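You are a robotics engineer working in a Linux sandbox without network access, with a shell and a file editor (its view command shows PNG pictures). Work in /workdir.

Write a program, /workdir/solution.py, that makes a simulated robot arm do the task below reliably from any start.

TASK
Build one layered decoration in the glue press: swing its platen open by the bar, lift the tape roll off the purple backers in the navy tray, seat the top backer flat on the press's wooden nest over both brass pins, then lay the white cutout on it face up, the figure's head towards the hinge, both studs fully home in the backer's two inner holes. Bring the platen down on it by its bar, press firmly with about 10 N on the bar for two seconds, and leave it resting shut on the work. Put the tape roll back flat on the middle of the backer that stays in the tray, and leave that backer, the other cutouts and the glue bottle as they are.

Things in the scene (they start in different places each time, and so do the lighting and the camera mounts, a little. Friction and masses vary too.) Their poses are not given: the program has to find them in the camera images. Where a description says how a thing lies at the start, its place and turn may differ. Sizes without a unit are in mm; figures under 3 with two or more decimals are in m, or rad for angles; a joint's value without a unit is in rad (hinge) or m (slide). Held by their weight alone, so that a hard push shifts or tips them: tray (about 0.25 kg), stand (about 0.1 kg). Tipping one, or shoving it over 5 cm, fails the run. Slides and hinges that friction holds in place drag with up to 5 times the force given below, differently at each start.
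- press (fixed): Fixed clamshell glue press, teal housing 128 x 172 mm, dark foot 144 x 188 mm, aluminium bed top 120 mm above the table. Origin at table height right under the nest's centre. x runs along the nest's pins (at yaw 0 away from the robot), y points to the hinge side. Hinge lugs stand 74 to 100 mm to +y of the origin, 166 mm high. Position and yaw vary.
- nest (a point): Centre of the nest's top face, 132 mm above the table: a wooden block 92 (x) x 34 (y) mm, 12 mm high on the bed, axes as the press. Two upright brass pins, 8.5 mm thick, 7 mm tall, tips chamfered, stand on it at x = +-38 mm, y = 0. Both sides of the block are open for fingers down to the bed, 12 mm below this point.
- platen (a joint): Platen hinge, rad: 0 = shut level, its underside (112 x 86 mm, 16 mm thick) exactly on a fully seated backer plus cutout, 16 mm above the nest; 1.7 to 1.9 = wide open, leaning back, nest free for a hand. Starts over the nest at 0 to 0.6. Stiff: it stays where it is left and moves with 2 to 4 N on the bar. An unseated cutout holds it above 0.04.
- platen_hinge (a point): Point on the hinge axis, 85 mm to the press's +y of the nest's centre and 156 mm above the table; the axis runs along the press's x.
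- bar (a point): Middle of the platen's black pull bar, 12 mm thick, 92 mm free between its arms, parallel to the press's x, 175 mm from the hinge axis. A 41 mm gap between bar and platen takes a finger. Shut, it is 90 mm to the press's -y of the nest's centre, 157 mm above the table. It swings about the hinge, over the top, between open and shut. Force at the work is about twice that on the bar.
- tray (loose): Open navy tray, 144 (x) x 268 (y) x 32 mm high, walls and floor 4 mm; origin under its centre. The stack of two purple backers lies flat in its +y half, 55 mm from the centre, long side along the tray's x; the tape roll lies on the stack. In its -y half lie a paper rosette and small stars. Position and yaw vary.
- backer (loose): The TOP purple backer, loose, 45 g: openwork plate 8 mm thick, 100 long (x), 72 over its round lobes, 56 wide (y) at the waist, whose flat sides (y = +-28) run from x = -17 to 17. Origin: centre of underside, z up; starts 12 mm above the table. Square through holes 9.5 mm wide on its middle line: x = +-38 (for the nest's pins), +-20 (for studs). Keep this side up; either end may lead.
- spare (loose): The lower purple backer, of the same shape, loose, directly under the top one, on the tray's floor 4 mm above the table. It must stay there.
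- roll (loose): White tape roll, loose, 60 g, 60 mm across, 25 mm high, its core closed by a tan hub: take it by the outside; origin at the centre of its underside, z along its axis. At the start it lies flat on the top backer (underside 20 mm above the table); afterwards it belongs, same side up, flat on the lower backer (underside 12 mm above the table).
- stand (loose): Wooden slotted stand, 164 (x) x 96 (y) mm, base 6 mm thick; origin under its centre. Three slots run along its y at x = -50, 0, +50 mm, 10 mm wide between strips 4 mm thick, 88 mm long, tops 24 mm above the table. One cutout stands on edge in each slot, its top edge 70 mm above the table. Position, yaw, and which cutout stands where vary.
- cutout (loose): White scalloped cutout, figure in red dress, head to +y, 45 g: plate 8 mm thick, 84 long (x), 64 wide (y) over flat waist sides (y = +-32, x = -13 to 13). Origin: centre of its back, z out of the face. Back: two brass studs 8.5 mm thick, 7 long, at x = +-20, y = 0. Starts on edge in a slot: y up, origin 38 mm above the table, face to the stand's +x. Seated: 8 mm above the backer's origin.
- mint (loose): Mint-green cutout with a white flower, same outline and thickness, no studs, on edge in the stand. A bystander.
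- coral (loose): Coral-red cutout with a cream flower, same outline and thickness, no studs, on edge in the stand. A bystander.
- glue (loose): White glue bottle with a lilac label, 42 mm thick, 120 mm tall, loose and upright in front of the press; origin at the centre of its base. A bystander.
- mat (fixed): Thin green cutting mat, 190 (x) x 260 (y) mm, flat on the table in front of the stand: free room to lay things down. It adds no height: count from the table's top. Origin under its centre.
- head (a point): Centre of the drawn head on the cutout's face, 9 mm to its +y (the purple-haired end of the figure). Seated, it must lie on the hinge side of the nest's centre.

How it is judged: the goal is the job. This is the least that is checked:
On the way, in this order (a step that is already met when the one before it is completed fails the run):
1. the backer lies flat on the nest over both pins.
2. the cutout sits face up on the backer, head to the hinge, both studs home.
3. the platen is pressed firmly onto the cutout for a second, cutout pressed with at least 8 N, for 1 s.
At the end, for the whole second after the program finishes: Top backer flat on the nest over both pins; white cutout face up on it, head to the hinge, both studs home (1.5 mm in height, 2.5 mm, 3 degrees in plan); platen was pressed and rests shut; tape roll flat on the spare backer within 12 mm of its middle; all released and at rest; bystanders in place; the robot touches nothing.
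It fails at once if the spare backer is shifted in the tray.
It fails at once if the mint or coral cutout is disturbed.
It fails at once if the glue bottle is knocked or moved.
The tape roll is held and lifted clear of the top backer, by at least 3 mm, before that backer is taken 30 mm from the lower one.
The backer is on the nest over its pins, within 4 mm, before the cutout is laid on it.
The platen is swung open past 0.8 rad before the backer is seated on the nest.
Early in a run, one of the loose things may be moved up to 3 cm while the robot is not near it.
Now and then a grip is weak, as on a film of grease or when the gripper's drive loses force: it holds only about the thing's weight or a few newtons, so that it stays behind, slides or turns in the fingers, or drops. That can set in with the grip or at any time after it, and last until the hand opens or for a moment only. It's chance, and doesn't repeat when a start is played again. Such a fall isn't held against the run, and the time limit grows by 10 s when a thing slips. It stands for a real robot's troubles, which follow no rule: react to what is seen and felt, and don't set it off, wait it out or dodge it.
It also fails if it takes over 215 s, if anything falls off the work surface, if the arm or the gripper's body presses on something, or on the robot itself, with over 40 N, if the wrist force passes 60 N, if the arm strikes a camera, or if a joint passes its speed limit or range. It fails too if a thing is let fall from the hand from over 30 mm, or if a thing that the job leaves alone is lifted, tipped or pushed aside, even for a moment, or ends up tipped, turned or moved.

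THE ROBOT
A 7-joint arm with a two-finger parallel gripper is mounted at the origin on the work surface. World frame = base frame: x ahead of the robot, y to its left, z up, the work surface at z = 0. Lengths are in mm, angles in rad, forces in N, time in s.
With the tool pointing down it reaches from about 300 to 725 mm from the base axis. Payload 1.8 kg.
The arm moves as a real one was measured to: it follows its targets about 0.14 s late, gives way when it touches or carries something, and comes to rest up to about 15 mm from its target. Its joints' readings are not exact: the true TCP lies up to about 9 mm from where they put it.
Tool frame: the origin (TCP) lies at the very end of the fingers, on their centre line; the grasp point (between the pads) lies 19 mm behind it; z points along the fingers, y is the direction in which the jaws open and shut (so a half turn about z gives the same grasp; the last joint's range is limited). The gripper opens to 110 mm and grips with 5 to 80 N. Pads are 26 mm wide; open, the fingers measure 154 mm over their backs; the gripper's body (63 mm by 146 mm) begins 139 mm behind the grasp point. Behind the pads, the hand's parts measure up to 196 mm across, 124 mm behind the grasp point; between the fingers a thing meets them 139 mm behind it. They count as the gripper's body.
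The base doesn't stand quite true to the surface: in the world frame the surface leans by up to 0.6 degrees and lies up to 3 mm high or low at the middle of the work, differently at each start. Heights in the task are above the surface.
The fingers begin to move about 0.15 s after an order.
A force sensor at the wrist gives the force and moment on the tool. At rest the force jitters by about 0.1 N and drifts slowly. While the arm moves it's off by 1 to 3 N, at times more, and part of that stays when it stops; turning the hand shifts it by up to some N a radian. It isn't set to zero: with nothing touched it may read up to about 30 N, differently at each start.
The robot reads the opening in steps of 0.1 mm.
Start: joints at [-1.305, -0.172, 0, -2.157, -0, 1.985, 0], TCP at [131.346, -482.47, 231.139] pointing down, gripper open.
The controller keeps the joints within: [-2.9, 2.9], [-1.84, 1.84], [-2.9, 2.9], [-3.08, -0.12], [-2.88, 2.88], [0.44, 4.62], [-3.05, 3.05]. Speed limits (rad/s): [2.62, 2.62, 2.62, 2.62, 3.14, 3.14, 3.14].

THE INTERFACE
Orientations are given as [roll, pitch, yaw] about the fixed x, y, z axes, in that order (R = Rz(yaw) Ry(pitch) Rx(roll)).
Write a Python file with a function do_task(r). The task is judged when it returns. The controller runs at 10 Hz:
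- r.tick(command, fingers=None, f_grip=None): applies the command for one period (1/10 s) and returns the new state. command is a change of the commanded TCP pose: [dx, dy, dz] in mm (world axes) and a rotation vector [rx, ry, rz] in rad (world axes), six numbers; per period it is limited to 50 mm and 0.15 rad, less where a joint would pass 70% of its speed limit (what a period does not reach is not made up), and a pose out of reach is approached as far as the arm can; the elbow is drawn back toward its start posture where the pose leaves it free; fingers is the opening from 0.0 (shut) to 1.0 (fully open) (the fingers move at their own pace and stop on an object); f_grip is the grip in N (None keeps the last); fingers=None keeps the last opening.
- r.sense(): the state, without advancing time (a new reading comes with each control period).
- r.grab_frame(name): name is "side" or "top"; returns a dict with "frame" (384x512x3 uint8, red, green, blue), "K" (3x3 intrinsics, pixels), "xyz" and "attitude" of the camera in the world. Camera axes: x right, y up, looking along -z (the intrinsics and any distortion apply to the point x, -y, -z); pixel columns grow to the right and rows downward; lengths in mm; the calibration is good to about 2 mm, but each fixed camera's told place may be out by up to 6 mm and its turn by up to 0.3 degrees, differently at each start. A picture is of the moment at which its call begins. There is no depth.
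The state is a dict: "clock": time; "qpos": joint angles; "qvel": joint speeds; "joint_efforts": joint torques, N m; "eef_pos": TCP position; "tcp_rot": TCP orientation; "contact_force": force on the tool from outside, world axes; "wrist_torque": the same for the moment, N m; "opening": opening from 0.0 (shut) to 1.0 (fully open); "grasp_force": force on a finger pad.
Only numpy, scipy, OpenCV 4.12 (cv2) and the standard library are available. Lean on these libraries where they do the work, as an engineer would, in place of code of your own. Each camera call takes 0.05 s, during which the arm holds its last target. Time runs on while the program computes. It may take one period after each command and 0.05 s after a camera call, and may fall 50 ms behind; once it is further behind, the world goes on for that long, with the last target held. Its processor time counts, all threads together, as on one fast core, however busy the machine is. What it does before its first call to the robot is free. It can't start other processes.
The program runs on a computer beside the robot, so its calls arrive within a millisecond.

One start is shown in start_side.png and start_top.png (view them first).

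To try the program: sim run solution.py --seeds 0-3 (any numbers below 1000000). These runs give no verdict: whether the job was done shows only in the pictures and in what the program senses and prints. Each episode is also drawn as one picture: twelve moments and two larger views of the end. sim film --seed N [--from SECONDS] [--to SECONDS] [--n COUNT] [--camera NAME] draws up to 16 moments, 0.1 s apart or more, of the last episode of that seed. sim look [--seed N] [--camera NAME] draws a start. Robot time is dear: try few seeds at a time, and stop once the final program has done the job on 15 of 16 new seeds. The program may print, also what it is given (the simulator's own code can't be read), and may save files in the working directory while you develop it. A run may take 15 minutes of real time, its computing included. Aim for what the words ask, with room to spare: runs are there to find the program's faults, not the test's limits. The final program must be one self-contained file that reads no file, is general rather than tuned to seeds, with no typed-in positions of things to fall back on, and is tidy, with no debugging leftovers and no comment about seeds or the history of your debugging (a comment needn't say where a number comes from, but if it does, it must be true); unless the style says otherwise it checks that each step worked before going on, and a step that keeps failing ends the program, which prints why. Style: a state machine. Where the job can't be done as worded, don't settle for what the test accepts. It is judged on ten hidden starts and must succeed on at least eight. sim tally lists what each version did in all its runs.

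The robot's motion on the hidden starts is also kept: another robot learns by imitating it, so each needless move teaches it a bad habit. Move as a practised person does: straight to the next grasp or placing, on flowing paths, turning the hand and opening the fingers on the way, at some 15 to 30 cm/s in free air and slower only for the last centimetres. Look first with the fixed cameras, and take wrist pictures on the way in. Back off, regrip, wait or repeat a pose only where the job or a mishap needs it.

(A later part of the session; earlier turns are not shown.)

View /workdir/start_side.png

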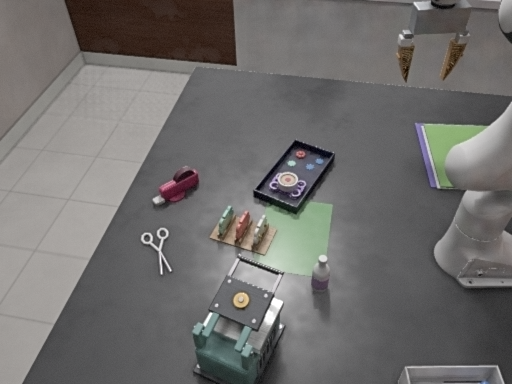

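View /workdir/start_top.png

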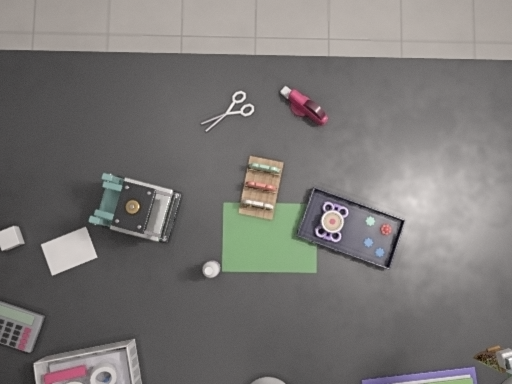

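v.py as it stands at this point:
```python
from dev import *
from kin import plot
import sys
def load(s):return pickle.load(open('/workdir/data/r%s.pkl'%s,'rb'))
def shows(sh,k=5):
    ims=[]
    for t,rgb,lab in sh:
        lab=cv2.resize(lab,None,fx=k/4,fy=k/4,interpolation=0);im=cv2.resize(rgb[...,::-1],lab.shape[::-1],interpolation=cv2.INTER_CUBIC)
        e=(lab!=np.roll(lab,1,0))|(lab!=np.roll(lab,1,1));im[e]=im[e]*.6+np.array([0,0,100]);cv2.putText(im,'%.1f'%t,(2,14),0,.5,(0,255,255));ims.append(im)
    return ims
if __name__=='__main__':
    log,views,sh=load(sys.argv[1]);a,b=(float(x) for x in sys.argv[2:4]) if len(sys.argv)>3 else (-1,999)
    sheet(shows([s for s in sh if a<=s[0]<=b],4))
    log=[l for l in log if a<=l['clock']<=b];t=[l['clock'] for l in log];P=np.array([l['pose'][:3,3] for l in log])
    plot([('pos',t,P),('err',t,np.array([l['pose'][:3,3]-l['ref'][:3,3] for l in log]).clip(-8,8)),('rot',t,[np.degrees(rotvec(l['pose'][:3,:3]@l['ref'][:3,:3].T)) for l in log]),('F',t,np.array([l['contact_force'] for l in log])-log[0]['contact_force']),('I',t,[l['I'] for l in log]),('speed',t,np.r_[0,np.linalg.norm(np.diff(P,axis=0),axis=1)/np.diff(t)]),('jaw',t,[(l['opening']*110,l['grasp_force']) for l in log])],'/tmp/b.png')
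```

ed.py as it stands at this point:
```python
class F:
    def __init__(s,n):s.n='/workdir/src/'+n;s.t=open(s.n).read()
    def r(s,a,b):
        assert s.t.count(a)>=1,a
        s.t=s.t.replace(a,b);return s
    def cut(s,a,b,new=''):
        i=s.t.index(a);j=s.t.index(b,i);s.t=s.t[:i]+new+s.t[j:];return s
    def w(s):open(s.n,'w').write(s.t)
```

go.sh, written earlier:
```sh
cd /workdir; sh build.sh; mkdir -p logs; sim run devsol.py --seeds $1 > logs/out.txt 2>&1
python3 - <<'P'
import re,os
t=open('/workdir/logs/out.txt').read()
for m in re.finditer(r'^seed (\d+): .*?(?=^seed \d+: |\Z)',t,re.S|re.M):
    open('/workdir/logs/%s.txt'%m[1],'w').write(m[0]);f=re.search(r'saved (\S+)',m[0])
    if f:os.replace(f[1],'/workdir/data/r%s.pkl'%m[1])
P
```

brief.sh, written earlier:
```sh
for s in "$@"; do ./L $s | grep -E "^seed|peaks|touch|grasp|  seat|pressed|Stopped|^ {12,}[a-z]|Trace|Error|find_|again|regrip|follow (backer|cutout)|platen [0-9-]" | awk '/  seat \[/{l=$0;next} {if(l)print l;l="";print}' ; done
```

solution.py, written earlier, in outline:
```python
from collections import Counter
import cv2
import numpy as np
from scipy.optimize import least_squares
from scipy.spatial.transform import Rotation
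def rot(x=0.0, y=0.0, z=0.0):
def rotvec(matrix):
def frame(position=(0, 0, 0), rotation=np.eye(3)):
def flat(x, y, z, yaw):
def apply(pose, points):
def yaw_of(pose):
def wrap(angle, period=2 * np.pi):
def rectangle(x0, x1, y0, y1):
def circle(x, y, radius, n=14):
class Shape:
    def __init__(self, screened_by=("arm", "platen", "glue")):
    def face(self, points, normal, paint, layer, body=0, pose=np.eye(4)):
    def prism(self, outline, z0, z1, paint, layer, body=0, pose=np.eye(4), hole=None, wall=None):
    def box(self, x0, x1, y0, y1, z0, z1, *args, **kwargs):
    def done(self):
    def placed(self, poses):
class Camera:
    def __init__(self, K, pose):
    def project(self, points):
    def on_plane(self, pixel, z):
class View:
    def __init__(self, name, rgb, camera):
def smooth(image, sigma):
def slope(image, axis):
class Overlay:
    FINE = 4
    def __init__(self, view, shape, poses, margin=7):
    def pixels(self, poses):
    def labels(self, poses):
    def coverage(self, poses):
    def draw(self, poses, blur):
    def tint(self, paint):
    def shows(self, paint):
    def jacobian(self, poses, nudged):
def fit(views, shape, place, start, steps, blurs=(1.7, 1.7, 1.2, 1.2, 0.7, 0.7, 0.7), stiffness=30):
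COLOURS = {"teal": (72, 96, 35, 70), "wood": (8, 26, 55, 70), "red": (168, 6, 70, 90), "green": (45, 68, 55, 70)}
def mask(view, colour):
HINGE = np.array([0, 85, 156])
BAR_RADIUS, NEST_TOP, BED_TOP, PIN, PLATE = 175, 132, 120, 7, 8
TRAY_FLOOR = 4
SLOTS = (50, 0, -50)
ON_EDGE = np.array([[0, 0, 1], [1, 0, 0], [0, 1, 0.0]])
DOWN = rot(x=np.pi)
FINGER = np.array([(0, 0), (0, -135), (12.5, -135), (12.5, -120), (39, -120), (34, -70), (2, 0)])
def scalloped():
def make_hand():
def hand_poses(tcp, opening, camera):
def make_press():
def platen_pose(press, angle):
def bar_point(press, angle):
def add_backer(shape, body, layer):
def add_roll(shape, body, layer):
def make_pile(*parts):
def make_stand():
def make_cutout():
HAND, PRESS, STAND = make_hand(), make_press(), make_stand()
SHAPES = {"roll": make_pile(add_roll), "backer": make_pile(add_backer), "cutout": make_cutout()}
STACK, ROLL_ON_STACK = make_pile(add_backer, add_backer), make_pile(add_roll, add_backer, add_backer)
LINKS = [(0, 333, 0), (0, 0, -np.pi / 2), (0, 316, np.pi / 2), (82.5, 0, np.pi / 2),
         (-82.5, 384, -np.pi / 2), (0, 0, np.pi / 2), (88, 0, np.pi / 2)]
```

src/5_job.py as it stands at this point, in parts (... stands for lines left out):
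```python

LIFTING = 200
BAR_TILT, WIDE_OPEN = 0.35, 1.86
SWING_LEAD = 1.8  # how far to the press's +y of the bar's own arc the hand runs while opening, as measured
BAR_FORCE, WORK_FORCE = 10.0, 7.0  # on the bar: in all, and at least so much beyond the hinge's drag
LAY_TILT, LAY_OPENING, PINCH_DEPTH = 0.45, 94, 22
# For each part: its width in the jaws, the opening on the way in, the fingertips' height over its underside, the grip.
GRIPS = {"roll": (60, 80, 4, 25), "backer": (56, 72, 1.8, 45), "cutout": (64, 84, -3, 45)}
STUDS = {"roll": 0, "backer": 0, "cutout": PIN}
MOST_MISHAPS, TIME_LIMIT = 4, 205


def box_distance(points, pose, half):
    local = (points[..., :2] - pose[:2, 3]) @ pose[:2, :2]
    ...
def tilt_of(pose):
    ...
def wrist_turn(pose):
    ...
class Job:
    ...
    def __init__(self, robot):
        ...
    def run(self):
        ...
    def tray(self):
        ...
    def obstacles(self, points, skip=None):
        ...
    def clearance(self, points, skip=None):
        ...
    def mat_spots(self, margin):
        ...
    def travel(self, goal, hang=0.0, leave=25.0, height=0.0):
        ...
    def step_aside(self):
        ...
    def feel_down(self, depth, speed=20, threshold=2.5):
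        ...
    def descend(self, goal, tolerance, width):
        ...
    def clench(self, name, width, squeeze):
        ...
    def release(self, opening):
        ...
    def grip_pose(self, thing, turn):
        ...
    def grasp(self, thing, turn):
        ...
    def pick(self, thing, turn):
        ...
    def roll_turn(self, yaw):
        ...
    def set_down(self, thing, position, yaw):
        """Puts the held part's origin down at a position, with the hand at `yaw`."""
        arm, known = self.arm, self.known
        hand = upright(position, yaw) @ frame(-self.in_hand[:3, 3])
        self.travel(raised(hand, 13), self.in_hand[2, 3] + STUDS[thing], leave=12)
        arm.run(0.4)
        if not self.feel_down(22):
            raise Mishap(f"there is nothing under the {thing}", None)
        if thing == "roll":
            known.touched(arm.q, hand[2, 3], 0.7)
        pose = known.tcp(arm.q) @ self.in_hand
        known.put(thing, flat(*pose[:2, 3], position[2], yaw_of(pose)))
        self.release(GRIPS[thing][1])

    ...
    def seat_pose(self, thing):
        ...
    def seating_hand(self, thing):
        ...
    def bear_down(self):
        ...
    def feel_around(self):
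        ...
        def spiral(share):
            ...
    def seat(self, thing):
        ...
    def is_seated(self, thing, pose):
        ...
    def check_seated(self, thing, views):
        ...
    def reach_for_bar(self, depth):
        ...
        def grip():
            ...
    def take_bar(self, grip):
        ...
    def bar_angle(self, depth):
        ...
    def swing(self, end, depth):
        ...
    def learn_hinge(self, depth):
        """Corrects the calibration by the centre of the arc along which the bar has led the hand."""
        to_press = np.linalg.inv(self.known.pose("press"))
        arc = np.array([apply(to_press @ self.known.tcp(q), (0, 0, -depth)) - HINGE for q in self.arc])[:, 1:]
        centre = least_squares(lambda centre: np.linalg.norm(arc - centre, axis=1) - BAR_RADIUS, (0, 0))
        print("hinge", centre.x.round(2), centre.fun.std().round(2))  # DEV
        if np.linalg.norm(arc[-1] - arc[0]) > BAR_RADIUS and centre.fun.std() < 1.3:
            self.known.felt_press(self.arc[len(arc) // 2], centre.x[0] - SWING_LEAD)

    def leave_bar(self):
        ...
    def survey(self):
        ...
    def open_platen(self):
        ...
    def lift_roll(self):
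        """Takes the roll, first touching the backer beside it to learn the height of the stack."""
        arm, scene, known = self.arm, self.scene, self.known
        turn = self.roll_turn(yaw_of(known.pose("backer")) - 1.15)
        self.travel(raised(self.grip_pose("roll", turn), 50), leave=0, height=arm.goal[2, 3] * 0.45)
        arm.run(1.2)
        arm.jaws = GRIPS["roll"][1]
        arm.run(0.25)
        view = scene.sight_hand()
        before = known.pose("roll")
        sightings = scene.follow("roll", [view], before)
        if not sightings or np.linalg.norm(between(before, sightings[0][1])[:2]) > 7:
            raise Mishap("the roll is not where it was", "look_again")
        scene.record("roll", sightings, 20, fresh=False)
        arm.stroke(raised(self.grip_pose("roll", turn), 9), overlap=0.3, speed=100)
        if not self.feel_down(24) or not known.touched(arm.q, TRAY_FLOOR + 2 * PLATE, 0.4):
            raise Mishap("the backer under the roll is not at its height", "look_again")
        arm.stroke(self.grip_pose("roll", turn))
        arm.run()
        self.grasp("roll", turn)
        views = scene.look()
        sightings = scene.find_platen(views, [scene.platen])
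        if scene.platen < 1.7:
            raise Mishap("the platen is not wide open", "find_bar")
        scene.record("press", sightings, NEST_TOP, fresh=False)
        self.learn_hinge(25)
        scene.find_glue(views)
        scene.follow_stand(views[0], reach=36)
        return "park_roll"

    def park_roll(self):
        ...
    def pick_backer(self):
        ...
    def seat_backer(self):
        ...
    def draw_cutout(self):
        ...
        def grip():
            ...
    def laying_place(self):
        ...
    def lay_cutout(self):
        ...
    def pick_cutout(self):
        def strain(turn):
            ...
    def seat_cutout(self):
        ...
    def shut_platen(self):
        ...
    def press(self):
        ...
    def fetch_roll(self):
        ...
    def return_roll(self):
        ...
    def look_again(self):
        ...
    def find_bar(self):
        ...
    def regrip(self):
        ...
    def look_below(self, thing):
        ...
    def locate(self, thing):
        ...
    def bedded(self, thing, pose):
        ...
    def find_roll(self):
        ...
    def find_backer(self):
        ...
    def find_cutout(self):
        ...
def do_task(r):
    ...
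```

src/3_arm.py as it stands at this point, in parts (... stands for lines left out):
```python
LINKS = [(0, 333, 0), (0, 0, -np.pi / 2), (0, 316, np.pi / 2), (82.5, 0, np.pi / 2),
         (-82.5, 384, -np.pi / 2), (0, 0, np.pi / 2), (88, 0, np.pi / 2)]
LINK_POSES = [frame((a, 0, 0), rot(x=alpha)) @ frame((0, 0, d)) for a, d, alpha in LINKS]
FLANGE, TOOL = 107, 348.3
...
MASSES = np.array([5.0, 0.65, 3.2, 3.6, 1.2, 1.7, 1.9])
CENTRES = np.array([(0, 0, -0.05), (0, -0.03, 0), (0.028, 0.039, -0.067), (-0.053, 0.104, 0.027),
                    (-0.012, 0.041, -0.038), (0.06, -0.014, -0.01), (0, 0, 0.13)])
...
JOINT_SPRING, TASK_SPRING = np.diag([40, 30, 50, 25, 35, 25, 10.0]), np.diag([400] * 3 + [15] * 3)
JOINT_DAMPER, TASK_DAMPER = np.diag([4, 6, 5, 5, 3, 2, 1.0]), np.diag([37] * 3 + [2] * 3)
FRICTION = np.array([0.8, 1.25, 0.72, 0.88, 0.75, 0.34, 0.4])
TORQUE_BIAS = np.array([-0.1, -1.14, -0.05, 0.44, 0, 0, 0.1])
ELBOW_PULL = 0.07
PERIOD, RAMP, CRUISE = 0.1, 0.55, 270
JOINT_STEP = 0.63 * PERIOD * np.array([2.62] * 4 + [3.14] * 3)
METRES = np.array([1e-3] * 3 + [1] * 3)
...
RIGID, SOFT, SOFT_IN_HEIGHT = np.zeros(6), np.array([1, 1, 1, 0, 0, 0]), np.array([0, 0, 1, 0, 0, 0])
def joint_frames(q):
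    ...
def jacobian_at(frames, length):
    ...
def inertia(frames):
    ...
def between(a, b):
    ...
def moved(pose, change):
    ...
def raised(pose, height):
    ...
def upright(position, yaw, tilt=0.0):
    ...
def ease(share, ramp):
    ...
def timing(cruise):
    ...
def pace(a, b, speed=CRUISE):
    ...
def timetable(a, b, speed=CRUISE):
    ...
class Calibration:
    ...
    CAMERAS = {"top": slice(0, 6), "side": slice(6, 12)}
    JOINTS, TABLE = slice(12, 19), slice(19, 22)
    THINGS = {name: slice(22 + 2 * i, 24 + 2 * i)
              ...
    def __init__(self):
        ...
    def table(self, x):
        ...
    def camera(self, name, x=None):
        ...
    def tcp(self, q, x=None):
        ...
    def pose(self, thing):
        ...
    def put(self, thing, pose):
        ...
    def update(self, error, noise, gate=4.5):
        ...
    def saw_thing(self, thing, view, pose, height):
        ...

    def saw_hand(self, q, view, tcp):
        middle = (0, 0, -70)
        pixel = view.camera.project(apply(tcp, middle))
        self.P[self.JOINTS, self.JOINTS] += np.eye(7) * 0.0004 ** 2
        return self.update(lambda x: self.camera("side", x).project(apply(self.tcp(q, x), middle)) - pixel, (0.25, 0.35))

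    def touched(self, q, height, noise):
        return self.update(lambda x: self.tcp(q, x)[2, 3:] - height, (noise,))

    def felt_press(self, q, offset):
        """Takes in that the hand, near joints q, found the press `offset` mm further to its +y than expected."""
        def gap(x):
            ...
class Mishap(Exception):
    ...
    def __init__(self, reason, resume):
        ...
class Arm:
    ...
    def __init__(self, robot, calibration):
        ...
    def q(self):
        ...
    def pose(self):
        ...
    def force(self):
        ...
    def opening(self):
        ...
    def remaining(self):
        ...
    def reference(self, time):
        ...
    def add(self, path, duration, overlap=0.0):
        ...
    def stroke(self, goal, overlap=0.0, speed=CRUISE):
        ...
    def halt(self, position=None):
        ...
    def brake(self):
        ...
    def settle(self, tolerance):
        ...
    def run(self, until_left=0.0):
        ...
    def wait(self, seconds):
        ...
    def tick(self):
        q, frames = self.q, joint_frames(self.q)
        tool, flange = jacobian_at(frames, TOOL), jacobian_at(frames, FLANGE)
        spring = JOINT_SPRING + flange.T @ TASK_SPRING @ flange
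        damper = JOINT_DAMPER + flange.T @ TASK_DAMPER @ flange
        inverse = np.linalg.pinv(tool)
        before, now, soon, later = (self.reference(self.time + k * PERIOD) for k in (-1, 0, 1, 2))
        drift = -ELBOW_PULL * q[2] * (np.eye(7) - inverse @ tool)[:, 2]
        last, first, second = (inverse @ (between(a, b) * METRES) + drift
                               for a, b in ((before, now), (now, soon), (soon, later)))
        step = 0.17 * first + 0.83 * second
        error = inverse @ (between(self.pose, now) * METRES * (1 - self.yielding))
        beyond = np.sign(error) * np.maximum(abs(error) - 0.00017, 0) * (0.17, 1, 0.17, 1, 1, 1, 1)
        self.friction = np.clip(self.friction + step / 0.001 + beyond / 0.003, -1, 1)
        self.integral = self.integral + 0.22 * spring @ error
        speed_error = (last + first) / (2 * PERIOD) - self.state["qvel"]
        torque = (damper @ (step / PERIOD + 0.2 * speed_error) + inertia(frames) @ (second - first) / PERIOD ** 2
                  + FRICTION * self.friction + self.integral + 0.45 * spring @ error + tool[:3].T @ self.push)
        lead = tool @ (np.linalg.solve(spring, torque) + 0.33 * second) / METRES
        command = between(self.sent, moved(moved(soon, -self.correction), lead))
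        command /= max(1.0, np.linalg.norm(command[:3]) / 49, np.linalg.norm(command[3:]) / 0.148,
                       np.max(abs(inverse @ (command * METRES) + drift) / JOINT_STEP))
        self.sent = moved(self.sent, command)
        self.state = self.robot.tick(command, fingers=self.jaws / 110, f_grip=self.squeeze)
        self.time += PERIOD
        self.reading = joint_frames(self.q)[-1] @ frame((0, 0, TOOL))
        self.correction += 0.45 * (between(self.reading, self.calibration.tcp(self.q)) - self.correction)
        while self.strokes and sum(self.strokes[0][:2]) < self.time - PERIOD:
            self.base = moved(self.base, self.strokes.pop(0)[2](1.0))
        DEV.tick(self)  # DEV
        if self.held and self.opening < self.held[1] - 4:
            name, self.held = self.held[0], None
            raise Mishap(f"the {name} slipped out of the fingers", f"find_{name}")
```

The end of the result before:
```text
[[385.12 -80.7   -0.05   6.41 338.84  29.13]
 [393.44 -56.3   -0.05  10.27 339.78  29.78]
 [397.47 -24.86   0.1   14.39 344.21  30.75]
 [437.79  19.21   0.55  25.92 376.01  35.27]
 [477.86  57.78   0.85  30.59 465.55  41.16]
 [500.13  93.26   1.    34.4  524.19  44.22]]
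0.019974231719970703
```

```bash
cd /workdir && cfg(){ sed -i "/#CFG/c\\$1 #CFG" src/9_dev.py; }; sed -i 's/^#CFG/pass #CFG/' src/9_dev.py; cfg "DROP=[('open_platen',54,5),('seat_backer',0,5),('lay_cutout',0,5),('press',9,12)]"; grep CFG src/9_dev.py; sed -i 's/|search/|search|  [a-z_]+$/' brief.sh; sh go.sh 6; sh brief.sh 6
```

```text
DROP=[('open_platen',54,5),('seat_backer',0,5),('lay_cutout',0,5),('press',9,12)] #CFG
seed 6: ran (34.55 s, 2.2 s of it while the program computed)
  peaks (forces smoothed over 0.04 s; joint_speed as a share of its limit): {'wrist_N': 12.17, 'joint_speed': 0.42}
      0.0 s  survey
    platen 0.001 [((0.94), (1.0)), ((0.97), (1.0))]
      0.0 s  open_platen
    INJECT open_platen 54
      9.6 s  lift_roll
    touch [ 509.4 -187.4   22.5] 6.9 1.5
    grasp [-0.02 -0.1   4.23]
    platen 1.845 [((0.96), (1.0)), ((0.94), (1.0))]
    hinge [-0.02 12.99] 1.26
     15.3 s  park_roll
    touch [383.1 -45.6   8.2] 4.2 0.9
    follow backer side [ 0.59  1.19  0.    0.    0.   -0.01] 0.89 0.93
    follow backer top [ 0.27 -0.99  0.    0.    0.    0.01] 0.9 1.0
     18.2 s  pick_backer
             the jaws did not close on the backer
     21.3 s  find_backer
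    follow backer side [-0.29  1.31  0.    0.    0.   -0.01] 0.81 0.62
     21.9 s  pick_backer
             the jaws did not close on the backer
     23.9 s  find_backer
    search [ 513.1 -179.4   12.3] [ 0.01 -0.   -0.01] [0.84 0.88]
    search [ 513.1 -179.6   12. ] [ 0.01 -0.   -0.01] [0.85 0.88]
    search [ 513.8 -181.9    9.6] [ 0.01 -0.   -0.  ] [0.84 0.89]
     26.3 s  pick_backer
             the jaws did not close on the backer
     30.3 s  find_backer
    follow backer side [-1.26  1.42  0.    0.    0.   -0.03] 0.8 0.63
     30.9 s  pick_backer
    Stopped in pick_backer: the jaws did not close on the backer.
seed 6 drawn, picture: /workdir/pics/film_23_6.png
```

```bash
cd /workdir && ./L 6 'swing' | sed -n '/ lift_roll/,/search/p'; python3 - <<'E'
from v import *
log,views,sh=load(6)
for l in log:
    if 19.6<l['clock']<21.6 or 5<l['clock']<6.8:print(round(l['clock'],1),l['pose'][:3,3].round(1),l['ref'][:3,3].round(1),round(l['opening']*110,1),round(l['grasp_force'],1),np.round(l['contact_force'],1))
E
```

```text
      9.6 s  lift_roll
    hand [ 510. -185.   81.] [ 2.4 -2.7] 0.75 1.0
      update [-0.86 -0.97] [0.74 0.65]
    follow roll side [-0.5   2.93  0.    0.    0.    1.64] 0.82 1.0
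    roll [('side', ([ 508.6, -185. ,   20. ]), (1.569))]
      update [-0.12 -0.29] [0.62 0.66]
    touch [ 509.4 -187.4   22.5] 6.9 1.5
      update [2.47] [2.45]
    clench 57.2 25.0
    grasp [-0.02 -0.1   4.23]
    platen 1.845 [((0.96), (1.0)), ((0.94), (1.0))]
    press [('side', ([513.2, 311.3,   0. ]), (-0.064)), ('top', ([512.1, 310.7,   0. ]), (-0.064))]
      update [0.08 0.1 ] [0.35 0.61]
      update [-0.32 -0.37] [0.68 0.64]
    hinge [-0.02 12.99] 1.26
      update [-1.82] [1.58]
    glue [412. 122.] 5937.0576
    follow stand [ 0.163 -1.908  0.     0.     0.     0.003] 0.89 1.0
    stand [('side', ([588.3,  26.1,   0. ]), (0.012))]
      update [0.13 0.69] [0.64 0.67]
     15.3 s  park_roll
    touch [383.1 -45.6   8.2] 4.2 0.9
      update [3.95] [1.12]
    follow backer side [ 0.59  1.19  0.    0.    0.   -0.01] 0.89 0.93
    follow backer top [ 0.27 -0.99  0.    0.    0.    0.01] 0.9 1.0
    backer [('side', ([ 512.7, -182.5,   12. ]), (-0.016)), ('top', ([ 513. , -183.5,   12. ]), (-0.006))]
      update [0. 0.] [10.2  7.2]
      update [-0.36  0.09] [0.92 0.64]
     18.2 s  pick_backer
    hand [ 513. -182.   47.] [-0.4  1. ] 0.83 1.0
      update [0.15 0.34] [0.35 0.45]
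    clench 49.1 45.0
             the jaws did not close on the backer
     21.3 s  find_backer
    follow backer side [-0.29  1.31  0.    0.    0.   -0.01] 0.81 0.62
    backer [('side', ([ 512.6, -181.3,   12. ]), (-0.017))]
      update [0. 0.] [10.21  7.2 ]
     21.9 s  pick_backer
    hand [ 514. -181.   35.] [-0.2  0.4] 0.84 1.0
      update [0.06 0.14] [0.32 0.43]
    clench 49.0 45.0
             the jaws did not close on the backer
     23.9 s  find_backer
    search [ 513.1 -179.4   12.3] [ 0.01 -0.   -0.01] [0.84 0.88]
5.0 [508.3 224.6 148.3] [508.1 224.8 148.9] 38.0 0.0 [-3.4  5.9  1. ]
5.2 [508.8 227.5 140.9] [508.5 227.6 141.6] 38.0 0.0 [-2.7  6.4 -0.1]
5.2 [509.2 229.5 136.2] [508.8 229.4 136.7] 38.0 0.0 [-3.5  6.1 -0.1]
5.3 [509.4 230.3 134.1] [509.  230.3 134.3] 38.0 0.0 [-3.   6.1  0.3]
5.5 [509.6 230.4 133.8] [509.  230.5 133.8] 29.9 0.0 [-3.2  6.   1. ]
5.5 [509.6 230.3 133.8] [509.  230.5 133.7] 23.0 0.0 [-3.3  6.1  1.3]
5.7 [509.5 230.3 133.7] [509.  230.5 133.7] 22.1 0.0 [-3.3  6.2  1.1]
5.8 [509.5 231.1 133.8] [509.  230.5 133.7] 17.7 2.1 [-3.6  9.3  3. ]
5.8 [509.7 234.1 134.5] [509.  230.5 133.7] 11.7 2.5 [-3.2  9.3  4.4]
6.0 [509.9 234.9 134.7] [509.  230.5 133.7] 8.4 45.0 [-3.6  9.7  3.4]
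6.0 [509.8 234.9 134.8] [509.  230.5 133.7] 8.4 45.0 [-2.7  7.7  0.9]
6.2 [509.8 235.  134.8] [509.8 235.4 134.8] 8.4 45.0 [-2.9  6.7  0. ]
6.2 [509.7 234.9 134.9] [509.8 235.6 135.4] 8.4 45.0 [-1.3  6.8 -3.5]
6.3 [509.7 234.8 134.9] [509.9 235.9 137.5] 8.4 45.0 [-0.8  7.  -6.1]
6.5 [509.8 234.8 135.6] [509.9 236.4 141.9] 8.4 45.0 [-1.6  6.1 -7. ]
6.5 [509.7 234.9 138.8] [509.9 237.  149.1] 8.4 45.0 [-2.5  5.  -7.6]
6.7 [509.7 235.2 146.2] [510. 238. 159.] 12.6 2.3 [-4.6  3.3 -6.9]
6.8 [510.2 234.2 158.7] [510.1 239.5 171.3] 14.8 3.0 [-3.6  3.  -7.8]
19.7 [ 511.5 -182.6   47. ] [ 512.4 -182.6   49.6] 72.1 0.0 [-2.9  5.9  1.4]
19.8 [ 512.6 -182.    47.3] [ 512.9 -183.1   48.6] 72.1 0.0 [-2.7  5.7  0.6]
19.9 [ 512.9 -181.6   47.3] [ 512.9 -183.1   47.8] 72.1 0.0 [-3.4  6.1  0.9]
20.0 [ 513.1 -182.2   46.6] [ 512.9 -183.    46.7] 72.1 0.0 [-3.3  6.5  2. ]
20.1 [ 513.1 -183.    43.2] [ 512.9 -183.    43.2] 72.1 0.0 [-2.6  6.1  2.1]
20.2 [ 512.5 -183.    36.7] [ 512.9 -182.9   37.1] 72.1 0.0 [-3.   5.8  1.5]
20.3 [ 512.1 -182.7   28.6] [ 512.9 -182.8   29.4] 72.1 0.0 [-3.9  6.3  0.3]
20.4 [ 512.1 -182.3   21.2] [ 512.9 -182.7   22.1] 72.1 0.0 [-2.7  6.7  1.1]
20.5 [ 512.5 -182.2   16.3] [ 512.9 -182.6   16.8] 72.1 0.0 [-3.4  5.7  0.9]
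20.6 [ 512.9 -182.3   14.2] [ 512.9 -182.6   14.3] 72.1 0.0 [-3.4  6.   0.6]
20.7 [ 513.  -182.6   14. ] [ 512.9 -182.6   13.8] 68.2 0.0 [-3.   5.9  0.8]
20.8 [ 513.  -182.6   14. ] [ 512.9 -182.6   13.8] 66.3 0.0 [-3.2  5.8  0.9]
20.9 [ 512.9 -182.6   13.9] [ 512.9 -182.6   13.8] 61.7 0.0 [-3.1  6.   0.8]
21.0 [ 512.8 -182.6   13.9] [ 512.9 -182.6   13.8] 55.5 0.5 [-3.3  6.5  0.8]
21.1 [ 512.8 -182.6   13.8] [ 512.9 -182.6   13.8] 49.4 45.1 [-3.2  6.1  0.8]
21.2 [ 512.8 -182.6   13.8] [ 512.9 -182.6   13.8] 49.1 45.0 [-3.1  5.9  0.9]
21.3 [ 512.8 -182.6   13.8] [ 512.9 -182.6   13.8] 49.1 45.0 [-3.4  5.9  1. ]
21.4 [ 512.8 -182.6   13.8] [ 512.8 -182.6   13.8] 49.1 45.0 [-3.   5.8  1.1]
21.5 [ 512.8 -182.6   13.8] [ 512.8 -182.6   13.8] 49.1 45.0 [-3.4  5.8  1.3]
```

```bash
cd /workdir && python3 - <<'E'
from v import load
from solution import *
np.set_printoptions(precision=2,suppress=True,linewidth=200)
log,views,sh=load(6);c=Calibration()
at=lambda t:np.array(min(log,key=lambda l:abs(l['clock']-t))['qpos'])
for l in log:
    if 13<l['clock']<14.2 or 15.3<l['clock']<18:print(round(l['clock'],1),l['pose'][:3,3].round(1),(joint_frames(l['qpos'])[-1]@frame((0,0,TOOL)))[2,3].round(1),round(l['opening']*110,1),round(l['grasp_force'],1),np.round(l['contact_force'],1))
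for v in views:
    print(round(v['state']['clock'],1),v['name'],c.tcp(at(21),v['x'])[:3,3],c.tcp(at(17.8),v['x'])[:3,3],v['x'][19:22]*(1,500,500))
E
grep -h clench logs/[0-57].txt | sort | uniq -c; sim film --seed 6 --from 20.8 --to 21.2 --n 2 --camera side
```

```text
13.1 [ 509.4 -187.    73.1] 75.2 80.0 0.0 [-2.   6.  -0.1]
13.2 [ 509.1 -187.7   71.4] 74.1 80.0 0.0 [-2.1  6.6  0.8]
13.2 [ 509.3 -187.6   68.8] 71.9 80.0 0.0 [-3.   5.7 -0.1]
13.3 [ 509.8 -186.9   63.8] 67.0 80.0 0.0 [-2.6  5.2  1. ]
13.4 [ 510.2 -186.2   56.4] 59.7 80.0 0.0 [-3.2  5.6  0.3]
13.6 [ 510.1 -186.1   47.9] 51.3 80.0 0.0 [-3.1  7.5  0. ]
13.7 [ 509.7 -186.6   40.4] 43.8 80.0 0.0 [-2.5  6.2 -0.4]
13.8 [ 509.4 -187.4   35.1] 38.5 80.0 0.0 [-1.9  6.1  1. ]
13.8 [ 509.3 -187.8   31.4] 34.8 80.0 0.0 [-2.4  5.9  0.8]
13.9 [ 509.4 -187.6   29.2] 32.6 80.0 0.0 [-3.   6.1  0.6]
14.1 [ 509.5 -187.3   27.6] 31.0 80.0 0.0 [-2.7  6.1  0.8]
14.2 [ 509.5 -187.2   25.7] 29.1 80.0 0.0 [-2.7  6.4  1.5]
15.3 [ 507.9 -185.7   24.2] 30.0 57.2 25.0 [-2.9  6.   1.1]
16.1 [ 508.6 -185.5   24.5] 30.2 57.2 25.0 [-2.9  6.5 -0.3]
16.2 [ 508.4 -184.7   26.7] 32.5 57.2 25.0 [-2.6  5.  -1.1]
16.3 [ 506.6 -182.4   34. ] 39.8 57.2 25.0 [-2.5  3.8 -1.7]
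16.4 [ 501.7 -176.    44.6] 50.3 58.1 7.6 [-1.1  3.9  0.4]
16.5 [ 492.1 -164.    53.1] 58.7 56.4 25.0 [-0.7  6.4  0.8]
16.6 [ 476.3 -147.7   56.3] 61.9 56.4 25.0 [-0.6  5.6 -0.7]
16.7 [ 457.3 -129.5   56.3] 61.7 56.4 25.0 [-1.2  5.4 -0.9]
16.8 [ 438.3 -110.3   55.6] 60.8 56.4 25.0 [-2.2  5.5 -0.4]
16.9 [420.4 -90.7  55. ] 60.1 56.4 25.0 [-2.5  7.9  1.7]
17.0 [404.7 -72.9  54.4] 59.2 56.4 25.0 [-4.3  5.4 -0.1]
17.1 [393.1 -59.3  51.6] 56.2 56.4 25.0 [-4.3  7.3  2.6]
17.2 [385.7 -50.9  44. ] 48.6 56.4 25.0 [-3.9  6.7  0.2]
17.3 [382.1 -47.5  33.7] 38.1 56.4 25.0 [-4.8  6.7 -0.4]
17.4 [381.3 -46.6  23.8] 28.1 56.4 25.0 [-3.4  7.5 -1.1]
17.5 [381.9 -46.   16.4] 20.7 56.4 25.0 [-1.7  6.5 -1. ]
17.6 [382.2 -45.7  12.5] 16.8 56.4 25.0 [-2.7  6.2 -0.3]
17.7 [382.3 -45.6  10.5] 14.8 56.4 25.0 [-3.3  6.5 -0.6]
17.8 [382.4 -45.5   9. ] 13.3 56.4 25.0 [-2.9  6.2  0. ]
17.9 [383.1 -45.6   8.2] 12.4 56.4 25.0 [-3.   6.   3.5]
18.0 [383.3 -45.6   7.1] 12.5 56.4 25.0 [-3.5  6.4  2.4]
0.0 side [ 516.76 -182.04   19.85] [386.2  -44.78  13.27] [0. 0. 0.]
0.0 top [ 516.76 -182.04   19.85] [386.2  -44.78  13.27] [0. 0. 0.]
4.3 side [ 516.76 -182.08   19.73] [386.2  -44.8   13.36] [ 0.17  0.8  -0.  ]
9.6 top [ 515.45 -181.22   18.78] [384.65 -44.38  12.54] [ 0.17  0.79 -0.01]
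12.9 side [ 515.45 -181.22   18.78] [384.65 -44.38  12.54] [ 0.17  0.79 -0.01]
15.3 side [ 511.74 -183.22   14.06] [381.45 -45.89   8.76] [-1.08  1.52  0.04]
15.3 top [ 511.74 -183.22   14.06] [381.45 -45.89   8.76] [-1.08  1.52  0.04]
18.2 side [ 512.4  -182.66   13.77] [382.   -45.49   6.62] [-3.08 -0.09 -4.21]
18.2 top [ 512.4  -182.66   13.77] [382.   -45.49   6.62] [-3.08 -0.09 -4.21]
19.8 side [ 512.44 -182.67   13.77] [382.04 -45.49   6.61] [-3.11 -0.17 -4.17]
21.9 side [ 512.82 -182.56   13.85] [382.4  -45.39   6.65] [-3.32 -0.16 -4.13]
22.4 side [ 512.82 -182.56   13.85] [382.4  -45.39   6.65] [-3.32 -0.16 -4.13]
26.3 side [ 512.94 -182.56   13.9 ] [382.52 -45.38   6.68] [-3.38 -0.15 -4.11]
26.3 top [ 512.94 -182.56   13.9 ] [382.52 -45.38   6.68] [-3.38 -0.15 -4.11]
28.7 side [ 512.94 -182.56   13.9 ] [382.52 -45.38   6.68] [-3.38 -0.15 -4.11]
30.9 side [ 513.12 -182.57   14.  ] [382.71 -45.38   6.75] [-3.44 -0.15 -4.1 ]
31.3 side [ 513.12 -182.57   14.  ] [382.71 -45.38   6.75] [-3.44 -0.15 -4.1 ]
      1     clench 52.772126696832586 44.99953016638756
      5     clench 52.8 45.0
      1     clench 52.9 45.0
      1     clench 56.5 25.0
      8     clench 57.2 25.0
      1     clench 57.27565610859729 19.999261959601426
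      1     clench 57.27565610859729 19.999934675925033
      4     clench 57.3 25.0
      2     clench 6.5 25.0
      4     clench 6.6 25.0
      1     clench 6.697556561085973 19.999892706109677
      1     clench 60.5 45.0
      1     clench 60.73990950226244 44.99954214967147
      6     clench 60.9 45.0
     12     clench 8.4 45.0
      1     clench 8.429683257918551 45.00050872564316
      1     clench 8.429683257918551 45.02500482805772
picture: /workdir/pics/part_3_6.png
```

```bash
cd /workdir && python3 - <<'E'
from v import *
log,views,sh=load(6)
ims=[]
for v in views:
    if v['state']['clock']>18:
        c=Camera(v['K'],v['cam']).project(np.array([513,-182,25.])).astype(int);im=v['rgb'][c[1]-32:c[1]+32,c[0]-32:c[0]+32,::-1]
        im=cv2.resize(im,None,fx=7,fy=7,interpolation=2);cv2.putText(im,'%.1f'%v['state']['clock'],(2,14),0,.5,(0,255,255));ims.append(im)
sheet(ims)
for l in log:
    if l['clock']>22.5 and l['pose'][2,3]<16:print(round(l['clock'],1),l['pose'][:3,3].round(1),rotvec(l['pose'][:3,:3]@rot(x=np.pi)).round(3),round(l['opening']*110,1),round(l['grasp_force'],1),np.round(l['contact_force'],1),np.round(l['wrist_torque'],2))
E
grep -n "def grasp" -B42 src/5_job.py | sed -n 1,32p
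```

View /tmp/a.png

```text
23.2 [ 512.6 -181.1   14.5] [ 0.     0.    -0.017] 72.1 0.0 [-3.   5.6  0.5] [ 0.18  0.16 -0.23]
23.3 [ 512.8 -181.3   14.4] [ 0.    -0.    -0.017] 68.2 0.0 [-3.1  5.9  0.7] [ 0.18  0.16 -0.22]
23.4 [ 512.9 -181.4   14.4] [ 0.    -0.    -0.017] 66.3 0.0 [-3.3  5.9  0.7] [ 0.19  0.15 -0.23]
23.5 [ 512.7 -181.3   14.2] [ 0.    -0.    -0.017] 61.7 0.0 [-3.2  5.5  1. ] [ 0.18  0.17 -0.23]
23.6 [ 512.5 -181.3   14.1] [ 0.    -0.    -0.017] 55.5 0.4 [-3.2  6.2  1.2] [ 0.28  0.17 -0.23]
23.7 [ 512.5 -181.3   14.1] [ 0.    -0.    -0.017] 49.3 45.1 [-3.3  6.   1.1] [ 0.19  0.18 -0.23]
23.8 [ 512.5 -181.3   14.1] [ 0.    -0.    -0.017] 49.0 45.0 [-3.4  6.2  1.1] [ 0.19  0.2  -0.23]
23.9 [ 512.5 -181.3   14.1] [ 0.    -0.    -0.017] 49.0 45.0 [-3.2  5.8  1.2] [ 0.19  0.19 -0.23]
24.0 [ 512.5 -181.3   14.1] [ 0.    -0.    -0.017] 49.0 45.0 [-3.4  5.8  1.1] [ 0.19  0.19 -0.22]
24.1 [ 512.5 -181.3   14.1] [ 0.    -0.    -0.017] 49.0 45.0 [-3.4  5.9  1.2] [ 0.19  0.19 -0.22]
24.2 [ 512.5 -181.3   14.1] [ 0.    -0.    -0.017] 49.0 45.0 [-3.3  5.9  1.2] [ 0.19  0.19 -0.22]
24.3 [ 512.5 -181.3   14.1] [ 0.    -0.    -0.017] 49.0 45.0 [-3.2  5.9  1.3] [ 0.21  0.18 -0.23]
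24.4 [ 512.5 -181.3   14.1] [ 0.    -0.    -0.017] 55.8 0.6 [-3.4  5.8  1. ] [ 0.23  0.17 -0.23]
24.5 [ 512.5 -181.3   14.1] [-0.    -0.    -0.017] 60.3 0.0 [-3.3  5.8  1. ] [ 0.17  0.16 -0.23]
24.6 [ 512.5 -181.3   14.1] [-0.    -0.    -0.017] 60.9 0.0 [-3.4  5.8  0.8] [ 0.19  0.16 -0.22]
24.7 [ 512.3 -181.2   15.3] [ 0.     0.    -0.017] 61.0 0.0 [-3.9  5.8 -0.1] [ 0.2   0.16 -0.23]
29.5 [ 513.3 -181.6   15.8] [ 0.     0.001 -0.004] 72.1 0.0 [-2.9  5.9  0.9] [ 0.2   0.17 -0.22]
29.6 [ 513.7 -181.7   13.9] [ 0.     0.    -0.004] 72.1 0.0 [-2.8  6.2  0.5] [ 0.19  0.14 -0.22]
29.7 [ 514.  -181.8   13.9] [-0.    -0.001 -0.004] 68.2 0.0 [-3.2  6.1  0.5] [ 0.19  0.15 -0.22]
29.8 [ 514.  -181.8   13.9] [-0.    -0.001 -0.005] 66.3 0.0 [-2.9  5.9  0.7] [ 0.18  0.15 -0.23]
29.9 [ 514.  -181.8   13.9] [-0.    -0.001 -0.004] 61.7 0.0 [-3.1  6.2  0.7] [ 0.19  0.15 -0.22]
30.0 [ 514.  -181.8   13.9] [-0.    -0.001 -0.005] 55.5 0.6 [-3.1  5.7  0.6] [-0.02  0.19 -0.22]
30.1 [ 514.  -181.8   13.9] [-0.    -0.001 -0.005] 49.5 45.1 [-2.8  6.   0.7] [ 0.18  0.16 -0.23]
30.2 [ 514.  -181.8   13.9] [-0.    -0.001 -0.005] 49.2 45.0 [-3.2  6.2  0.7] [ 0.19  0.16 -0.22]
30.3 [ 514.  -181.8   13.9] [-0.    -0.001 -0.005] 49.2 45.0 [-2.8  6.2  1. ] [ 0.19  0.16 -0.22]
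30.4 [ 514.  -181.8   13.9] [-0.    -0.001 -0.004] 49.2 45.0 [-3.2  6.   0.9] [ 0.19  0.15 -0.23]
30.5 [ 514.  -181.8   13.9] [-0.    -0.001 -0.004] 49.2 45.0 [-3.2  6.   0.9] [ 0.19  0.15 -0.23]
30.6 [ 514.  -181.8   13.9] [-0.    -0.001 -0.004] 49.2 45.0 [-3.1  5.9  1.2] [ 0.17  0.14 -0.23]
30.7 [ 514.  -181.8   13.9] [-0.    -0.001 -0.004] 49.2 45.0 [-3.2  6.1  1. ] [ 0.17  0.13 -0.22]
30.8 [ 513.9 -181.8   13.9] [-0.    -0.    -0.004] 56.0 0.2 [-3.   6.   0.9] [ 0.2   0.13 -0.22]
30.9 [ 513.8 -181.7   13.8] [ 0.     0.    -0.004] 60.5 0.0 [-3.1  5.7  1. ] [ 0.19  0.16 -0.23]
31.0 [ 513.8 -181.7   14. ] [ 0.     0.001 -0.004] 61.2 0.0 [-3.2  6.   0.6] [ 0.19  0.17 -0.23]
32.2 [ 512.4 -180.9   14.5] [-0.     0.    -0.029] 72.1 0.0 [-3.3  6.1  0.4] [ 0.19  0.16 -0.23]
32.3 [ 512.7 -181.    14.4] [-0.001 -0.    -0.029] 68.2 0.0 [-3.3  5.7  0.6] [ 0.19  0.14 -0.22]
32.4 [ 512.7 -181.    14.4] [-0.001 -0.    -0.029] 66.3 0.0 [-3.2  6.   1. ] [ 0.19  0.16 -0.23]
32.5 [ 512.5 -181.    14.2] [-0.     0.    -0.029] 61.7 0.0 [-3.2  6.1  0.8] [ 0.19  0.16 -0.23]
32.6 [ 512.4 -180.9   14.1] [-0.     0.    -0.029] 55.5 0.5 [-3.2  6.6  0.6] [ 0.4   0.12 -0.24]
32.7 [ 512.4 -180.9   14.1] [-0.     0.    -0.029] 49.4 45.1 [-3.5  5.9  0.7] [ 0.2   0.19 -0.23]
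32.8 [ 512.4 -180.9   14.1] [-0.     0.    -0.029] 49.0 45.0 [-3.4  6.1  0.9] [ 0.2   0.18 -0.23]
32.9 [ 512.4 -180.9   14.1] [-0.    0.   -0.03] 49.0 45.0 [-3.4  6.2  0.8] [ 0.21  0.17 -0.23]
33.0 [ 512.4 -180.9   14.1] [-0.    0.   -0.03] 49.0 45.0 [-3.3  6.2  1.1] [ 0.21  0.17 -0.23]
33.1 [ 512.4 -180.9   14.1] [-0.    0.   -0.03] 49.0 45.0 [-3.2  5.8  1.2] [ 0.21  0.18 -0.23]
33.2 [ 512.4 -180.9   14.1] [-0.    0.   -0.03] 49.0 45.0 [-3.2  6.2  0.9] [ 0.21  0.18 -0.23]
162-                arm.integral = integral
163-                arm.halt(arm.pose[:3, 3] + (0, 0, 1))
164-        arm.settle(tolerance)
165-
166-    def clench(self, name, width, squeeze):
167-        """Closes the jaws on a thing, once more if the grip feels weak."""
168-        arm = self.arm
169-        arm.squeeze = squeeze
170-        for _ in range(2):
171-            for arm.jaws in (width + 3, width - 3):
172-                arm.tick()
173-            arm.jaws = 0
174-            for _ in range(8):
175-                before = arm.opening
176-                arm.tick()
177-                if abs(arm.opening - before) < 0.15 and arm.opening < width + 6:
178-                    break
179-            print("clench", round(arm.opening, 1), round(arm.state["grasp_force"], 1))  # DEV
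180-            if not -6 < arm.opening - width < 3:
181-                raise Mishap(f"the jaws did not close on the {name}", f"find_{name}")
182-            if arm.state["grasp_force"] > squeeze / 2:
183-                break
184-            arm.jaws = width + 14
185-            arm.wait(0.4)
186-        arm.held = name, arm.opening
187-
188-    def release(self, opening):
189-        arm = self.arm
190-        arm.held = None
191-        if arm.push.any():
192-            arm.halt()
193-            arm.push = arm.push * 0.4
```

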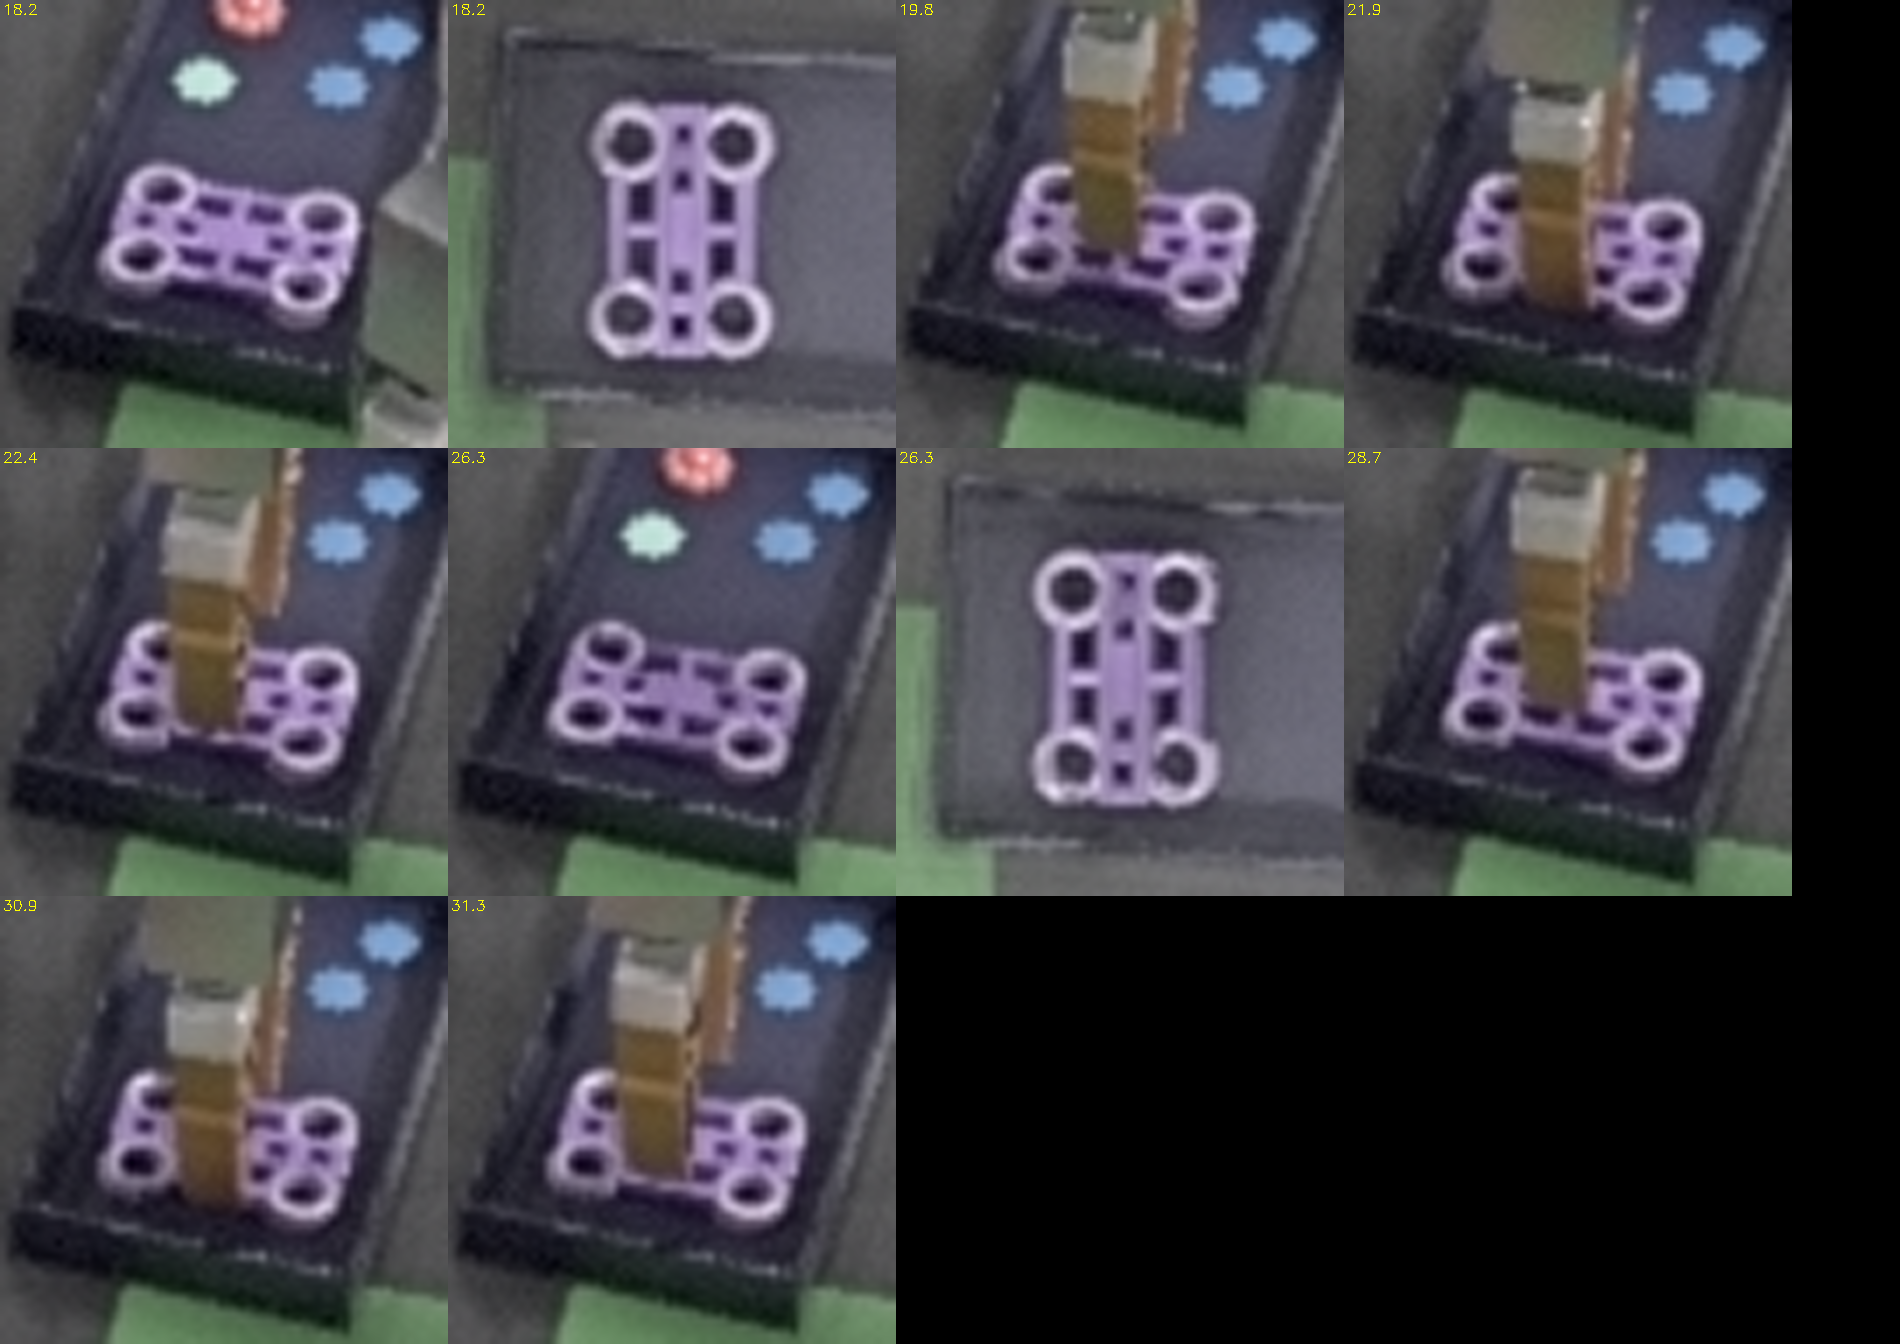

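```bash
cd /workdir && cat > e1.py <<'E'
from ed import F
f=F('5_job.py')
f.r('''        if thing == "roll":
            known.touched(arm.q, hand[2, 3], 0.7)
''','')
f.r("2 * PLATE, 0.4)","2 * PLATE)")
f.r("if not -6 < arm.opening - width < 3:","if not max(width - 11, 2) < arm.opening < width + 3:")
f.r("and centre.fun.std() < 1.3:","and centre.fun.std() < 1.0 and -2 < centre.x[1] < 9:")
f.r('"backer": (56, 72, 1.8, 45), "cutout": (64, 84, -3, 45)','"backer": (56, 72, 1.8, 35), "cutout": (64, 84, -3, 35)')
f.w()
f=F('3_arm.py').r("def touched(self, q, height, noise):","def touched(self, q, height):").r("- height, (noise,))","- height, (0.4,))")
f.r("if self.held and self.opening < self.held[1] - 4:",'if self.held and self.opening < self.held[1] - 2.5 and self.state["grasp_force"] < 0.5:').w()
E
python3 e1.py; cfg(){ sed -i "/#CFG/c\\$1 #CFG" src/9_dev.py; }; cfg "DROP=[('open_platen',54,11),('seat_backer',0,5),('lay_cutout',0,5),('press',9,12)]"; sed -i 's/|search/|clench|search/' brief.sh; sh go.sh 6; sh brief.sh 6
```

```text
seed 6: ran (80.76 s, 6.26 s of it while the program computed)
  peaks (forces smoothed over 0.04 s; joint_speed as a share of its limit): {'wrist_N': 14.37, 'joint_speed': 0.67}
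      0.0 s  survey
    platen 0.001 [((0.94), (1.0)), ((0.97), (1.0))]
      0.0 s  open_platen
    clench 8.4 45.0
    INJECT open_platen 54
      9.2 s  lift_roll
    touch [ 509.2 -187.4   22.4] 6.8 1.4
    clench 57.2 25.0
    grasp [-0.03 -0.07  4.21]
    platen 1.838 [((0.96), (1.0)), ((0.94), (1.0))]
    hinge [ 0.96 14.03] 0.61
     15.2 s  park_roll
    touch [383.5 -45.8   5.5] 4.6 2.3
    follow backer side [ 0.54  1.37  0.    0.    0.   -0.01] 0.9 0.92
    follow backer top [ 0.33 -1.17  0.    0.    0.    0.01] 0.9 1.0
     18.4 s  pick_backer
    clench 53.0 35.0
    grasp [ 0.08 -0.02  1.99]
     21.6 s  seat_backer
    INJECT seat_backer 0
             the backer slipped out of the fingers
     22.4 s  find_backer
    search [ 512.7 -179.3   11.4] [ 0.01 -0.01  0.  ] [0.87 0.9 ]
    search [ 512.7 -179.2   11.6] [ 0.01 -0.01  0.  ] [0.87 0.9 ]
    search [ 513.7 -182.3    8.4] [-0.01  0.01 -0.01] [0.86 0.88]
     24.4 s  pick_backer
    clench 53.0 35.0
    grasp [-0.16 -0.14  1.97]
     28.9 s  seat_backer
    touch [514.4 310.5 142.7] 2.7 0.5
      seat [ 0.312  1.072  1.925 -0.001  0.001  0.003] [-3.9  6.   8.9]
     33.3 s  draw_cutout
    follow backer side [-0.38 -0.21  0.    0.    0.   -0.  ] 0.85 0.78
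    follow backer top [-0.06  0.05  0.    0.    0.   -0.  ] 0.85 1.0
    seated? backer [-0.4 -0.2  0. ] -0.001
    seated? backer [-0.4 -0.2  0. ] -0.001
    clench 6.6 25.0
     37.5 s  lay_cutout
      lay [472.99  11.9    0.85 431.01   9.92   0.  ]
    INJECT lay_cutout 0
             the cutout slipped out of the fingers
     38.4 s  find_cutout
     39.0 s  draw_cutout
    follow backer side [-0.35 -0.15  0.    0.    0.   -0.  ] 0.85 0.78
    follow backer top [-0.08 -0.06  0.    0.    0.   -0.  ] 0.85 1.0
    seated? backer [-0.4 -0.1  0. ] -0.0
    seated? backer [-0.4 -0.2  0. ] -0.001
    clench 6.6 25.0
     41.8 s  lay_cutout
      lay [473.    11.9    0.85 431.01   9.92   0.  ]
    touch [446.4  -1.4  39.5] 4.8 4.1
    follow cutout side [ 9.43 -9.71  0.    0.    0.   -0.01] 0.86 0.97
    clench 61.1 35.0
    grasp [-0.06 -0.24 -3.28]
     48.2 s  seat_cutout
    touch [514.4 312.7 138.2] 3.4 2.1
      seat [ 0.336  0.529 -0.285  0.001  0.    -0.   ] [-3.1  6.   7.4]
     53.2 s  shut_platen
    follow cutout side [1.35 0.36 0.   0.   0.   0.03] 0.96 0.72
    follow cutout top [-0.56  0.37  0.    0.    0.   -0.01] 0.91 1.0
    seated? cutout [1.4 0.4 0. ] 0.026
    seated? cutout [0.8 0.7 0. ] 0.017
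    clench 8.4 45.0
     60.2 s  press
    INJECT press 9
             the fingers slide down the bar
     61.7 s  find_bar
    platen -0.005 [((0.94), (1.0)), ((0.97), (1.0))]
     63.5 s  shut_platen
    clench 8.4 45.0
     68.2 s  press
             pressed with 12.6 N, the hinge's drag being 5.6 N
     71.4 s  fetch_roll
    clench 57.3 25.0
    grasp [-0.56 -0.07  3.76]
    follow backer side [ 3.26 -1.11  0.    0.    0.   -0.02] 0.84 0.93
    follow backer top [ 0.17 -1.3   0.    0.    0.    0.  ] 0.89 1.0
    platen -0.006 [((0.94), (1.0)), ((0.97), (1.0))]
     75.1 s  return_roll
    touch [ 517.2 -185.9   14.2] 4.4 3.6
    The decoration is pressed and the roll is back.
seed 6 drawn, picture: /workdir/pics/film_24_6.png
```

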